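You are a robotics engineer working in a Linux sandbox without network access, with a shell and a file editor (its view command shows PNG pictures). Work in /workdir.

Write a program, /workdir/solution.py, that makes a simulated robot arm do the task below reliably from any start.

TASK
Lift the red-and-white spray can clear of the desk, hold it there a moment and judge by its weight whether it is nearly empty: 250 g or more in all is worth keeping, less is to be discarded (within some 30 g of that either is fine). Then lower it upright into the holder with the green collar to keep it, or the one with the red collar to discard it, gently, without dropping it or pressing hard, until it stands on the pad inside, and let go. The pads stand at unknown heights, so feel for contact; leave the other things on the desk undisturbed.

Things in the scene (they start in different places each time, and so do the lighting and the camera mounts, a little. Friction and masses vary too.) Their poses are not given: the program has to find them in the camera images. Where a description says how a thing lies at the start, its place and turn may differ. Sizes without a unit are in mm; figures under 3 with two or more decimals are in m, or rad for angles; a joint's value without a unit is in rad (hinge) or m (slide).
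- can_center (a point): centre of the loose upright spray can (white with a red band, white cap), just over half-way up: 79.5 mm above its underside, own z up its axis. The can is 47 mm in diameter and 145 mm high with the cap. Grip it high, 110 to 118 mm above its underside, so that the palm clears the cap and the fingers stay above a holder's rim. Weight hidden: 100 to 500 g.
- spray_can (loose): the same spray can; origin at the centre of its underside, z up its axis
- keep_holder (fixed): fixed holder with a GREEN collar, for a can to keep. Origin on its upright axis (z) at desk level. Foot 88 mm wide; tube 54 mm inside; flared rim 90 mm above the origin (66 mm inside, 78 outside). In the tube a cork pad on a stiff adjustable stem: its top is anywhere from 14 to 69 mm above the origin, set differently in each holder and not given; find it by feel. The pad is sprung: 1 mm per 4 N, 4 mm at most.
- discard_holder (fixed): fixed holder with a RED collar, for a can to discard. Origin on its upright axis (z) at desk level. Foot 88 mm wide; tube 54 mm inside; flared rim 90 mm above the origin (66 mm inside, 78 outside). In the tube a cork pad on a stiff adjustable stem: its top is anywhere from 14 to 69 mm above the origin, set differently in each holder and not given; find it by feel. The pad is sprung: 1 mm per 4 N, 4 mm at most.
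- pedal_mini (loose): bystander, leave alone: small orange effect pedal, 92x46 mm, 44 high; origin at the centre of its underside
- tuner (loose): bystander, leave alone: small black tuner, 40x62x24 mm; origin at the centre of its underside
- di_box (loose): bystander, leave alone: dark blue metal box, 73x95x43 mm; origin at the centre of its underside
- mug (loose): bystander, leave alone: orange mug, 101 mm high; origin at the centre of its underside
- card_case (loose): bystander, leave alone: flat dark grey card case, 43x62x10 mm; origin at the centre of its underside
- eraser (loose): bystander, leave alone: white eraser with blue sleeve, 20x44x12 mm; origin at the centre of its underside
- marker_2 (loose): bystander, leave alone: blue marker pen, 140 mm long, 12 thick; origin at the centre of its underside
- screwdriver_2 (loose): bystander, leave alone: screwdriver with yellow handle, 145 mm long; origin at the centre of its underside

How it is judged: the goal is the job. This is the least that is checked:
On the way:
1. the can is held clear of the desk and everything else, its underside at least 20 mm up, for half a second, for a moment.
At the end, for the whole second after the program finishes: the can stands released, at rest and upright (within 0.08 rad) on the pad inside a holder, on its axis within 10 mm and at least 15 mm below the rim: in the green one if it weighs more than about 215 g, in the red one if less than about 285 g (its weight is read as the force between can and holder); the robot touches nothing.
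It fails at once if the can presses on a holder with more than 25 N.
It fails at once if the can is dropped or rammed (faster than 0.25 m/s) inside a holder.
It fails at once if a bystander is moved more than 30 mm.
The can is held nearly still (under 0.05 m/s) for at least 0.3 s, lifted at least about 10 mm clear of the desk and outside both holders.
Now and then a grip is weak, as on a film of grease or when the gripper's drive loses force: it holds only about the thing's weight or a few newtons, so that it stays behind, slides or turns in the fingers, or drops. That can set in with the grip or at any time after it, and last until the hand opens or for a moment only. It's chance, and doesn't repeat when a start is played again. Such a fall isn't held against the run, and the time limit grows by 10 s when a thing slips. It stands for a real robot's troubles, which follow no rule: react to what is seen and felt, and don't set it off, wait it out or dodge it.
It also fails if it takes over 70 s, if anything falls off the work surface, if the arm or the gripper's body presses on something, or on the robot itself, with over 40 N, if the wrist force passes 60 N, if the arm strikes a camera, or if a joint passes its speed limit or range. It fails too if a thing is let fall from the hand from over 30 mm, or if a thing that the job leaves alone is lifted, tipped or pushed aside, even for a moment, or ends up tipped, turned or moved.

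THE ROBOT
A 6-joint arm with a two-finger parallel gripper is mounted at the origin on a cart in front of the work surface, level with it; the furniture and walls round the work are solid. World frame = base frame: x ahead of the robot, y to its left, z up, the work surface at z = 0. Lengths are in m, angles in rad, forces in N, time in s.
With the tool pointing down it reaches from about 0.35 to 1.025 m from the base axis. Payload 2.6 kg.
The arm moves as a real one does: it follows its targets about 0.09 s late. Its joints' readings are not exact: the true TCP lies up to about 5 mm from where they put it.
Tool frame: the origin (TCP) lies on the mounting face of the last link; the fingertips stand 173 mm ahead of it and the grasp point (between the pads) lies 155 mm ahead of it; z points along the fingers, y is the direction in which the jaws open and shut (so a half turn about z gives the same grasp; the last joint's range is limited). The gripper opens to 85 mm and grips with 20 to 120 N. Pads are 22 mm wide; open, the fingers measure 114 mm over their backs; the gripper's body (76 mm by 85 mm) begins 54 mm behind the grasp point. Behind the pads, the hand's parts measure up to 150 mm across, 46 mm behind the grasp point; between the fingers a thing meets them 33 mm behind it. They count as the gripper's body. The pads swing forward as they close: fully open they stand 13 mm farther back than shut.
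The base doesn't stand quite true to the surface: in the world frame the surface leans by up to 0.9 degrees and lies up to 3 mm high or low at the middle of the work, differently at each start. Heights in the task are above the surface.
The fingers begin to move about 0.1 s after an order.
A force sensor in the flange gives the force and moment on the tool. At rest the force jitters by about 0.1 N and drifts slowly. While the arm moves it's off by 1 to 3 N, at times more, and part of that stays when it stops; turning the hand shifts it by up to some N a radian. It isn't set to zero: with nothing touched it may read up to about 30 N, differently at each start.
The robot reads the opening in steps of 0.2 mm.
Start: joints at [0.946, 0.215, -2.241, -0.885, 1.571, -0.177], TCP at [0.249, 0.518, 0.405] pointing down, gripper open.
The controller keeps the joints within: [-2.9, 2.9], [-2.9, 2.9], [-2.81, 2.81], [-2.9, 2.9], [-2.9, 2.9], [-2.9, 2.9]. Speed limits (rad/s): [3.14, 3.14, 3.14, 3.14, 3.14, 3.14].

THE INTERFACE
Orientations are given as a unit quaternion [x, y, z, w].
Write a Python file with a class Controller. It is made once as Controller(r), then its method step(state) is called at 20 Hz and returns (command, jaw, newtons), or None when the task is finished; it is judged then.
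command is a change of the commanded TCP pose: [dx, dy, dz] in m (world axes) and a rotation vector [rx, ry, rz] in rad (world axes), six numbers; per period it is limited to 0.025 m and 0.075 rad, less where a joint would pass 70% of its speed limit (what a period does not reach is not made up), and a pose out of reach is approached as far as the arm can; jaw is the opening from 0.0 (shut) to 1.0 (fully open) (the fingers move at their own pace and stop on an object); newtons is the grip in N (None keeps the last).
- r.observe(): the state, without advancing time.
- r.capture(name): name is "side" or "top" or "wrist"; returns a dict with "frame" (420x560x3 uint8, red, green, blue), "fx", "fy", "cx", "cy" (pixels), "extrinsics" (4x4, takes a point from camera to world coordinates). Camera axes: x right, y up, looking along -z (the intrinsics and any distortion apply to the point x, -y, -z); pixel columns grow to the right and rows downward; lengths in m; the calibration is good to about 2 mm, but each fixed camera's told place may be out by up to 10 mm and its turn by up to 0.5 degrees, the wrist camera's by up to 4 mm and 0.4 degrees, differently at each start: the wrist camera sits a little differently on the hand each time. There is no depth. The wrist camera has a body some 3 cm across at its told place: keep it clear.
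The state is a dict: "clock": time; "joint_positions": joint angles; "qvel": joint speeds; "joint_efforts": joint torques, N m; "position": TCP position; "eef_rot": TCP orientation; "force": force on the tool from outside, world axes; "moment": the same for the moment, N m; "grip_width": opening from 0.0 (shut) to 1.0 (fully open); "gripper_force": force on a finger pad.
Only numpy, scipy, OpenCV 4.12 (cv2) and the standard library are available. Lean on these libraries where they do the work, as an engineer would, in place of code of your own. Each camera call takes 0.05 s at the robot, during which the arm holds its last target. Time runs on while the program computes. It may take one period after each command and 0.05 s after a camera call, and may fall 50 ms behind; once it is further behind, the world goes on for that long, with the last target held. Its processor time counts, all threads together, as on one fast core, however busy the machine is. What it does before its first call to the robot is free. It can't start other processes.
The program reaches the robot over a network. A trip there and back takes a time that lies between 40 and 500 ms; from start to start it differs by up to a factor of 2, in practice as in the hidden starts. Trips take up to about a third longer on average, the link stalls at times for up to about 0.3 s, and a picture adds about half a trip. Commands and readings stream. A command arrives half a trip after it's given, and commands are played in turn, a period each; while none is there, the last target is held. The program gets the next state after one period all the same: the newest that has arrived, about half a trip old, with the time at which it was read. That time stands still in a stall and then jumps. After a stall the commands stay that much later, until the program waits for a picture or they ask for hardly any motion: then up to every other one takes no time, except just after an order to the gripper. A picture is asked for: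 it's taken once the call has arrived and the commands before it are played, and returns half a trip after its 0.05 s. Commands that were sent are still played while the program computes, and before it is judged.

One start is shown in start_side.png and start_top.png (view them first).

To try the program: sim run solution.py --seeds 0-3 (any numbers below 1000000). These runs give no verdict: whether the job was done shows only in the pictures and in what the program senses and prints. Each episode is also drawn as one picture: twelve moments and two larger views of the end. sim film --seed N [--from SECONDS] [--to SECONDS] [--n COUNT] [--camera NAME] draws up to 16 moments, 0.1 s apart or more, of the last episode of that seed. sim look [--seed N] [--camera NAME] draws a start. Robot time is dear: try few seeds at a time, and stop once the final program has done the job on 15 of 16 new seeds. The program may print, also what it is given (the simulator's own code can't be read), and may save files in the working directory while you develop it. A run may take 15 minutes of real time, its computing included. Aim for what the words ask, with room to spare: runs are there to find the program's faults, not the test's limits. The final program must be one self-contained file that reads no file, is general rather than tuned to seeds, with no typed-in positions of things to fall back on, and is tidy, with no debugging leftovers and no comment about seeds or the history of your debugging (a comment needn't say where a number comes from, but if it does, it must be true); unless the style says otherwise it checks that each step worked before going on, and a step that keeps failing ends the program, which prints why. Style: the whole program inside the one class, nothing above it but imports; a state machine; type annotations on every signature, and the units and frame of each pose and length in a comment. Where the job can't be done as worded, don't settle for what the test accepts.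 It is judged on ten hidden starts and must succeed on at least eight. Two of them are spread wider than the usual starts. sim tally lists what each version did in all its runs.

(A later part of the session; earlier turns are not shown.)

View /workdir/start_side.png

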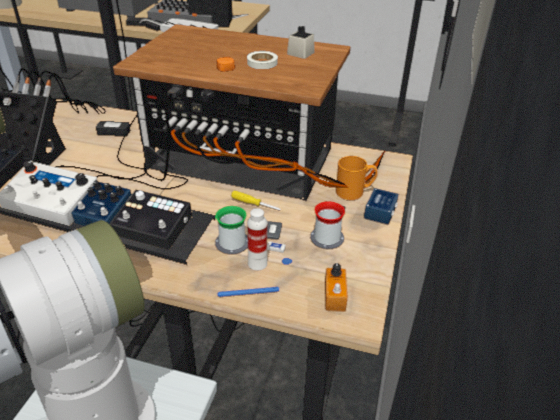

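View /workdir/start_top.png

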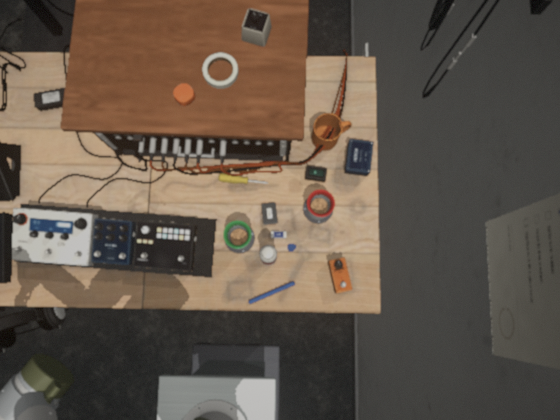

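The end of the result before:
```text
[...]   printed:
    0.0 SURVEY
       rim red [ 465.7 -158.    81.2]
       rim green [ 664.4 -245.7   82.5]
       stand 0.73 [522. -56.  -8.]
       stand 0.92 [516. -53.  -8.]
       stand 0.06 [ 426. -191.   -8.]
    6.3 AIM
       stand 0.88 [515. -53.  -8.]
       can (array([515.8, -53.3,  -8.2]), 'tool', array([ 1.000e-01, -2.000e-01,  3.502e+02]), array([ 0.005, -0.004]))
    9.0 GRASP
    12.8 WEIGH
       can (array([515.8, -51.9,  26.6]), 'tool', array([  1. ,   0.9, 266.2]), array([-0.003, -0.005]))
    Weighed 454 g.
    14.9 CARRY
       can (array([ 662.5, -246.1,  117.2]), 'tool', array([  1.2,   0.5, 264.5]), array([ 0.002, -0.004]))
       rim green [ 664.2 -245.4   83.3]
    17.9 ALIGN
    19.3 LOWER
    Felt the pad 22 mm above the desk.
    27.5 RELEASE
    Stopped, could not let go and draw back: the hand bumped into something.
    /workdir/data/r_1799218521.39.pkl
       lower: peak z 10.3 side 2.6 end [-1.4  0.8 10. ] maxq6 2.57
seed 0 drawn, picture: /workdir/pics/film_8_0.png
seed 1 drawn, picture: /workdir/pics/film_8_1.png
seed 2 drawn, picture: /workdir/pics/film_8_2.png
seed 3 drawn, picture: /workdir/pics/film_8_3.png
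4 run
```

```bash
cd /workdir; cat > tr.py <<'E'
import pickle,sys,numpy as np,cv2
np.set_printoptions(precision=2,suppress=True,linewidth=200)
log,pics=pickle.load(open('data/r_'+sys.argv[1]+'.pkl','rb'))
if len(sys.argv)>2:
  for l in log:
    if float(sys.argv[2])<=l['clock']<=float(sys.argv[3]): print('%.2f'%l['clock'],l['tag'],l['position']*1e3,(l['cmd']-l['position'])*1e3,l['force'],l['moment'],'%.1f %.0f'%(l['grip_width']*85,l['gripper_force']))
I=[cv2.putText(p[1]['frame'][...,::-1].copy(),p[0]+' %.1f'%p[2]['clock'],(5,20),0,.6,(0,255,255),2) for p in pics][-9:];I+=[I[0]*0]*(-len(I)%3)
cv2.imwrite('m1.png',np.vstack([np.hstack(I[i:i+3]) for i in range(0,len(I),3)]))
E
python3 tr.py 1799218521.39 26.3 30; python3 tr.py 1799218521.58 24.5 27 | cut -c1-150;  python3 tr.py 1799218521.53
```

View /workdir/m1.png

View /workdir/pics/film_8_3.png

```text
26.34 LOWER [ 665.97 -246.29  285.74] [ 0.09 -0.07 -2.58] [ 1.73  0.5  -4.64] [ 0.01 -0.02 -0.02] 45.5 72
26.39 LOWER [ 665.97 -246.29  285.19] [ 0.09 -0.07 -2.58] [ 1.85  0.21 -4.48] [ 0.   -0.03 -0.01] 45.5 72
26.44 LOWER [ 665.97 -246.29  284.64] [ 0.09 -0.07 -2.58] [ 1.62  0.77 -4.57] [ 0.01 -0.02 -0.02] 45.5 72
26.49 LOWER [ 665.97 -246.29  284.09] [ 0.09 -0.07 -2.58] [ 1.76  0.61 -4.23] [ 0.01 -0.03 -0.01] 45.5 72
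26.54 LOWER [ 665.97 -246.29  283.54] [ 0.09 -0.07 -2.58] [ 1.91  0.93 -4.47] [ 0.01 -0.03 -0.02] 45.5 72
26.59 LOWER [ 665.97 -246.29  282.99] [ 0.09 -0.07 -2.58] [ 1.96  0.52 -4.28] [ 0.   -0.03 -0.01] 45.5 72
26.64 LOWER [ 665.97 -246.29  282.44] [ 0.09 -0.07 -2.58] [ 1.76  0.62 -4.46] [ 0.01 -0.03 -0.01] 45.5 72
26.69 LOWER [ 665.97 -246.29  281.9 ] [ 0.09 -0.07 -2.59] [ 1.92  0.7  -4.03] [ 0.02 -0.02 -0.02] 45.5 72
26.74 LOWER [ 666.01 -246.33  281.54] [ 0.04 -0.03 -2.78] [ 0.9   0.4  -2.84] [ 0.07  0.11 -0.01] 45.5 72
26.79 LOWER [ 666.12 -246.38  281.33] [-0.06  0.01 -2.74] [ 0.82  0.02 -1.95] [ 0.12  0.14 -0.  ] 45.5 72
26.84 LOWER [ 666.18 -246.4   281.03] [-0.13  0.04 -2.6 ] [ 0.66  0.43 -0.6 ] [ 0.14  0.23 -0.01] 45.5 72
26.89 LOWER [ 666.24 -246.45  280.67] [-0.18  0.09 -2.4 ] [0.74 0.52 0.86] [ 0.2   0.33 -0.  ] 45.5 72
26.94 LOWER [ 666.31 -246.5   280.34] [-0.25  0.13 -2.24] [0.52 0.93 2.12] [ 0.24  0.43 -0.01] 45.5 72
26.99 LOWER [ 666.34 -246.52  280.03] [-0.28  0.15 -1.93] [0.38 0.87 3.3 ] [ 0.27  0.52 -0.01] 45.5 72
27.04 LOWER [ 666.36 -246.54  279.85] [-0.31  0.18 -1.76] [-0.35  0.99  3.86] [ 0.3   0.63 -0.  ] 45.5 72
27.09 LOWER [ 666.38 -246.55  279.72] [-0.32  0.19 -1.62] [-0.7   1.2   4.51] [ 0.3   0.67 -0.  ] 45.5 72
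27.14 LOWER [ 666.31 -246.51  279.53] [-0.26  0.15 -1.43] [0.01 0.87 4.83] [ 0.26  0.51 -0.01] 45.5 72
27.19 LOWER [ 666.3  -246.49  279.4 ] [-0.25  0.12 -1.31] [-0.09  0.61  5.68] [ 0.24  0.48 -0.01] 45.5 72
27.24 LOWER [ 666.3  -246.49  279.36] [-0.24  0.13 -1.26] [0.17 0.46 5.83] [ 0.25  0.45 -0.01] 45.5 72
27.29 LOWER [ 666.3  -246.5   279.33] [-0.25  0.13 -1.24] [-0.04  0.53  6.09] [ 0.24  0.45 -0.  ] 45.5 72
27.34 LOWER [ 666.3  -246.49  279.34] [-0.25  0.13 -1.24] [0.2  0.55 5.72] [ 0.24  0.47 -0.01] 45.5 72
27.39 LOWER [ 666.3  -246.5   279.34] [-0.25  0.13 -1.24] [0.02 0.97 5.86] [ 0.25  0.46 -0.  ] 45.5 72
27.44 LOWER [ 666.3  -246.5   279.34] [-0.25  0.13 -1.24] [0.2  0.51 5.75] [ 0.25  0.45 -0.01] 45.5 72
27.49 LOWER [ 666.3  -246.49  279.34] [-0.25  0.13 -1.24] [0.14 0.79 5.96] [ 0.24  0.46 -0.  ] 45.5 72
27.54 RELEASE [ 666.3  -246.5   279.34] [-0.25  0.13 -1.24] [-0.18  0.6   5.47] [ 0.24  0.46 -0.  ] 45.5 72
27.59 RELEASE [ 666.3  -246.5   279.34] [-0.25  0.13 -1.24] [0.3  0.3  5.57] [ 0.25  0.46 -0.01] 45.5 72
27.64 RELEASE [ 666.3  -246.49  279.34] [-0.25  0.13 -1.24] [-0.24  0.66  6.01] [ 0.25  0.47 -0.  ] 45.5 72
27.69 RELEASE [ 666.3  -246.49  279.34] [-0.25  0.13 -1.24] [0.1  0.76 5.79] [ 0.23  0.46 -0.  ] 45.5 72
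27.74 RELEASE [ 666.3  -246.5   279.34] [-0.25  0.13 -1.24] [0.23 0.51 5.6 ] [ 0.25  0.46 -0.01] 45.5 72
27.79 RELEASE [ 666.19 -246.42  278.81] [-0.14  0.05 -0.71] [ 1.43 -0.4   0.75] [-0.02 -0.02 -0.01] 51.4 0
27.84 RELEASE [ 665.95 -246.29  278.04] [ 0.11 -0.07  0.05] [ 1.33 -0.06  0.05] [ 0.01 -0.   -0.01] 58.5 0
27.89 RELEASE [ 665.9  -246.28  277.96] [ 0.16 -0.09  0.13] [ 1.55 -0.34  0.46] [ 0.   -0.01 -0.02] 65.8 0
27.94 RELEASE [ 665.93 -246.27  277.99] [ 0.13 -0.09  0.1 ] [ 1.56 -0.44  0.45] [-0.   -0.02 -0.01] 72.7 0
27.99 RELEASE [ 665.9  -246.25  277.92] [ 0.16 -0.11  0.18] [ 1.36 -0.42  0.66] [ 0.   -0.01 -0.01] 79.4 0
28.04 RELEASE [ 665.91 -246.27  277.91] [ 0.15 -0.09  0.19] [ 1.3  -0.03  0.7 ] [ 0.   -0.02 -0.01] 84.5 0
28.09 RELEASE [ 665.91 -246.28  277.96] [ 0.14 -0.09  0.14] [ 1.41 -0.28  0.64] [-0.   -0.02 -0.01] 85.1 0
28.14 RELEASE [ 665.92 -246.26  277.93] [ 0.14 -0.1   0.17] [ 1.94 -0.35  0.24] [-0.   -0.02 -0.01] 85.1 0
28.19 RELEASE [ 665.9  -246.26  277.89] [ 0.16 -0.11  0.2 ] [ 1.56 -0.4   0.53] [ 0.   -0.01 -0.02] 85.1 0
28.24 RELEASE [ 665.91 -246.28  277.93] [ 0.15 -0.09  1.02] [ 1.57 -0.26  0.32] [-0.   -0.01 -0.01] 85.1 0
28.29 RELEASE [ 665.91 -246.27  277.95] [ 0.14 -0.09  3.45] [ 1.85 -0.34  0.68] [-0.   -0.02 -0.01] 85.1 0
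28.34 RELEASE [ 665.91 -246.26  277.91] [ 0.15 -0.11  7.38] [ 1.4  -0.1   0.45] [-0.01 -0.01 -0.01] 85.1 0
28.39 RELEASE [ 665.9  -246.27  277.91] [ 0.15 -0.1  12.56] [ 1.67 -0.42  0.54] [-0.01 -0.02 -0.01] 85.1 0
28.44 RELEASE [ 665.91 -246.28  277.94] [ 0.15 -0.09 18.82] [ 1.89 -0.35  0.22] [-0.01 -0.02 -0.02] 85.1 0
28.49 RELEASE [ 665.89 -246.26  277.84] [ 0.17 -0.11 26.16] [ 2.27 -0.17  0.75] [-0.02 -0.06 -0.01] 85.1 0
28.54 RELEASE [ 665.27 -246.07  277.67] [ 0.79 -0.29 34.39] [ 2.05  0.12 -1.6 ] [ 0.   -0.01 -0.01] 85.1 0
28.59 RELEASE [ 664.84 -245.86  280.43] [ 1.22 -0.5  40.31] [ 1.44  0.59 -2.54] [ 0.    0.   -0.01] 85.1 0
28.64 RELEASE [ 664.82 -245.7   286.88] [ 1.23 -0.67 43.03] [ 2.16  0.48 -0.9 ] [ 0.   -0.05 -0.02] 85.1 0
28.69 RELEASE [ 664.55 -245.48  294.55] [ 1.51 -0.88 44.85] [ 1.39  0.81 -0.12] [-0.01 -0.04 -0.02] 85.1 0
28.74 RELEASE [ 664.25 -245.32  302.41] [ 1.81 -1.04 46.64] [ 1.51  0.15 -0.85] [-0.   -0.02 -0.02] 85.1 0
28.79 RELEASE [ 664.21 -245.32  310.95] [ 1.85 -1.05 47.75] [2.04 0.36 0.2 ] [ 0.   -0.02 -0.01] 85.1 0
28.84 RELEASE [ 664.26 -245.37  320.09] [ 1.8  -1.   48.09] [ 1.42 -0.06 -0.83] [-0.01 -0.02 -0.01] 85.1 0
28.89 RELEASE [ 664.32 -245.37  329.54] [ 1.74 -1.   47.81] [ 1.72  0.99 -0.53] [-0.01 -0.02 -0.01] 85.1 0
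28.94 RELEASE [ 664.34 -245.37  339.18] [ 1.71 -1.   46.86] [ 1.44 -0.37 -1.08] [-0.   -0.02 -0.01] 85.1 0
28.99 RELEASE [ 664.36 -245.39  348.95] [ 1.7  -0.97 45.14] [2.14 0.21 0.27] [-0.   -0.03 -0.02] 85.1 0
29.04 RELEASE [ 664.39 -245.4   358.7 ] [ 1.67 -0.97 42.65] [1.66 0.14 0.33] [ 0.01 -0.02 -0.01] 85.1 0
29.09 RELEASE [ 663.66 -245.72  366.95] [0. 0. 0.] [ -9.16  -9.87 -15.7 ] [-1.67  2.17 -0.04] 85.1 0
29.14 RELEASE [ 662.57 -246.38  372.58] [ 1.1   0.66 -5.63] [-9.64 -7.12 -6.9 ] [-0.95  1.43  0.05] 85.1 0
24.52 LOWER [544.81 -68.01 320.32] [ 0.06 -0.55 -3.37] [ -0.46  -0.79 -10.82] [-0.06  0.08  0.  ] 45.7 64
24.57 LOWER [544.81 -68.01 319.77] [ 0.06 -0.55 -3.37] [ -0.01  -0.76 -10.33] [-0.06  0.08 -0.01] 45.7 64
24.62 LOWER [544.81 -68.01 319.22] [ 0.05 -0.55 -3.37] [  0.09  -0.66 -10.23] [-0.06  0.08 -0.01] 45.7 64
24.68 LOWER [544.81 -68.01 318.67] [ 0.05 -0.55 -3.37] [ -0.07  -1.06 -10.43] [-0.06  0.08 -0.01] 45.7 64
24.73 LOWER [544.81 -68.01 318.12] [ 0.05 -0.55 -3.37] [ -0.37  -0.75 -10.69] [-0.06  0.08  0.  ] 45.7 64
24.77 LOWER [544.81 -68.01 317.57] [ 0.05 -0.56 -3.37] [ -0.36  -0.37 -10.53] [-0.06  0.09 -0.01] 45.7 64
24.82 LOWER [544.81 -68.01 317.02] [ 0.05 -0.55 -3.37] [ -0.69  -0.56 -10.47] [-0.06  0.09 -0.  ] 45.7 64
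24.88 LOWER [544.81 -68.01 316.47] [ 0.06 -0.55 -3.37] [  0.03  -0.76 -10.08] [-0.06  0.08 -0.01] 45.7 64
24.93 LOWER [544.81 -68.01 315.92] [ 0.05 -0.55 -3.37] [ -0.05  -0.57 -10.48] [-0.06  0.08 -0.01] 45.7 64
24.98 LOWER [544.81 -68.01 315.37] [ 0.05 -0.55 -3.37] [ -0.15  -0.66 -10.38] [-0.07  0.09 -0.01] 45.7 64
25.02 LOWER [544.81 -68.01 314.82] [ 0.05 -0.55 -3.37] [ -0.2   -0.43 -11.15] [-0.07  0.09 -0.  ] 45.7 64
25.07 LOWER [544.81 -68.01 314.27] [ 0.05 -0.55 -3.37] [ -0.25  -0.48 -11.04] [-0.07  0.09 -0.  ] 45.7 64
25.12 LOWER [544.81 -68.01 313.72] [ 0.05 -0.55 -3.37] [  0.08  -0.01 -10.76] [-0.07  0.09  0.  ] 45.7 64
25.18 LOWER [544.81 -68.01 313.17] [ 0.05 -0.55 -3.37] [ -0.19  -0.36 -11.53] [-0.06  0.1  -0.  ] 45.7 64
25.23 LOWER [544.81 -68.01 312.62] [ 0.05 -0.55 -3.37] [ -0.42  -0.11 -11.27] [-0.06  0.1  -0.  ] 45.7 64
25.27 LOWER [544.83 -68.01 312.15] [ 0.04 -0.55 -3.45] [-1.01 -0.3  -9.72] [-0.03  0.24  0.  ] 45.7 64
25.32 LOWER [544.88 -68.02 311.82] [-0.02 -0.54 -3.29] [-1.33 -0.11 -8.82] [-0.    0.35  0.  ] 45.7 64
25.38 LOWER [544.95 -68.05 311.46] [-0.09 -0.51 -3.09] [-2.   -0.05 -7.15] [0.04 0.45 0.01] 45.7 64
25.43 LOWER [544.98 -68.06 311.05] [-0.12 -0.5  -2.85] [-2.61  0.08 -5.39] [0.07 0.61 0.01] 45.7 64
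25.48 LOWER [545.02 -68.06 310.64] [-0.15 -0.5  -2.44] [-3.92  0.01 -3.24] [0.11 0.77 0.01] 45.7 64
25.52 LOWER [545.04 -68.08 310.2 ] [-0.18 -0.48 -2.  ] [-3.69  0.13 -1.25] [0.16 0.96 0.02] 45.7 64
25.57 LOWER [545.06 -68.09 309.79] [-0.2  -0.47 -1.58] [-3.98 -0.05 -0.09] [0.18 1.05 0.02] 45.7 64
25.62 LOWER [545.08 -68.1  309.59] [-0.21 -0.46 -1.38] [-4.79  0.34  0.66] [0.21 1.23 0.01] 45.7 64
25.68 LOWER [545.08 -68.09 309.47] [-0.22 -0.47 -1.26] [-4.8   0.08  1.26] [0.2  1.34 0.02] 45.7 64
25.73 LOWER [545.08 -68.11 309.37] [-0.22 -0.45 -1.16] [-5.2   0.34  1.37] [0.22 1.37 0.02] 45.7 64
25.77 LOWER [545.08 -68.1  309.36] [-0.22 -0.46 -1.16] [-5.39  0.11  1.49] [0.21 1.41 0.02] 45.7 64
25.82 LOWER [545.08 -68.1  309.37] [-0.21 -0.46 -1.16] [-5.42  0.21  1.46] [0.21 1.42 0.02] 45.7 64
25.88 LOWER [545.08 -68.1  309.37] [-0.22 -0.46 -1.16] [-5.28 -0.05  1.68] [0.21 1.41 0.02] 45.7 64
25.93 LOWER [545.08 -68.1  309.37] [-0.21 -0.46 -1.17] [-4.89  0.25  1.88] [0.21 1.42 0.02] 45.7 64
25.98 LOWER [545.08 -68.1  309.37] [-0.21 -0.46 -1.16] [-5.19 -0.14  1.61] [0.21 1.42 0.01] 45.7 64
26.02 RELEASE [545.08 -68.1  309.37] [-0.21 -0.46 -1.17] [-5.02  0.18  1.42] [0.21 1.42 0.02] 45.7 64
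26.07 RELEASE [545.08 -68.1  309.37] [-0.21 -0.46 -1.16] [-5.13 -0.03  1.42] [0.21 1.42 0.02] 45.7 64
26.12 RELEASE [545.08 -68.1  309.37] [-0.21 -0.46 -1.16] [-5.12  0.01  1.31] [0.21 1.42 0.02] 45.7 64
26.18 RELEASE [545.07 -68.1  309.37] [-0.21 -0.46 -1.17] [-5.16  0.01  1.5 ] [0.21 1.42 0.01] 45.7 64
26.23 RELEASE [545.08 -68.1  309.37] [-0.21 -0.46 -1.16] [-5.22  0.17  1.79] [0.21 1.42 0.02] 45.7 64
26.27 RELEASE [545.07 -68.1  309.37] [-0.21 -0.46 -1.16] [-5.2   0.18  1.7 ] [0.21 1.42 0.02] 45.7 64
26.32 RELEASE [545.12 -68.08 309.23] [-0.26 -0.48 -1.02] [-1.18 -0.61 -5.93] [-0.08  0.16 -0.  ] 49.1 0
26.38 RELEASE [544.97 -68.12 308.66] [-0.11 -0.44 -0.46] [-0.79 -0.71 -7.42] [-0.05  0.11 -0.01] 56.2 0
26.43 RELEASE [545.06 -68.06 308.72] [-0.2  -0.5  -0.51] [-0.58 -0.59 -7.36] [-0.05  0.08 -0.01] 63.6 0
26.48 RELEASE [545.08 -68.1  308.77] [-0.22 -0.46 -0.56] [-0.07 -0.88 -7.33] [-0.06  0.1   0.  ] 70.5 0
26.52 RELEASE [545.01 -68.09 308.58] [-0.15 -0.47 -0.37] [-0.5  -0.85 -7.71] [-0.06  0.11 -0.  ] 77.2 0
26.57 RELEASE [545.05 -68.08 308.69] [-0.19 -0.48 -0.48] [-0.28 -0.98 -7.55] [-0.06  0.1  -0.  ] 83.7 0
26.62 RELEASE [545.08 -68.1  308.76] [-0.22 -0.46 -0.56] [-0.44 -1.16 -7.2 ] [-0.06  0.09 -0.01] 84.9 0
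26.68 RELEASE [545.   -68.08 308.61] [-0.14 -0.48 -0.4 ] [-0.4  -1.09 -7.49] [-0.06  0.09 -0.01] 85.1 0
26.73 RELEASE [544.83 -68.02 308.5 ] [ 0.03 -0.54 -0.29] [-1.16 -1.35 -7.67] [-0.06  0.11 -0.01] 85.1 0
26.77 RELEASE [544.78 -67.97 308.43] [ 0.09 -0.59  0.78] [-0.53 -1.09 -7.44] [-0.05  0.1  -0.01] 85.1 0
26.82 RELEASE [544.76 -68.02 308.42] [ 0.1  -0.54  3.62] [-0.74 -1.24 -7.19] [-0.06  0.09 -0.01] 85.1 0
26.88 RELEASE [544.78 -67.99 308.45] [ 0.08 -0.57  8.04] [-0.69 -1.34 -7.23] [-0.06  0.09 -0.01] 85.1 0
26.93 RELEASE [544.76 -67.99 308.43] [ 0.1  -0.57 13.88] [-0.8  -1.11 -7.17] [-0.05  0.09 -0.01] 85.1 0
26.98 RELEASE [544.77 -68.01 308.42] [ 0.09 -0.55 20.87] [-0.99 -1.31 -7.4 ] [-0.05  0.1  -0.  ] 85.1 0
```

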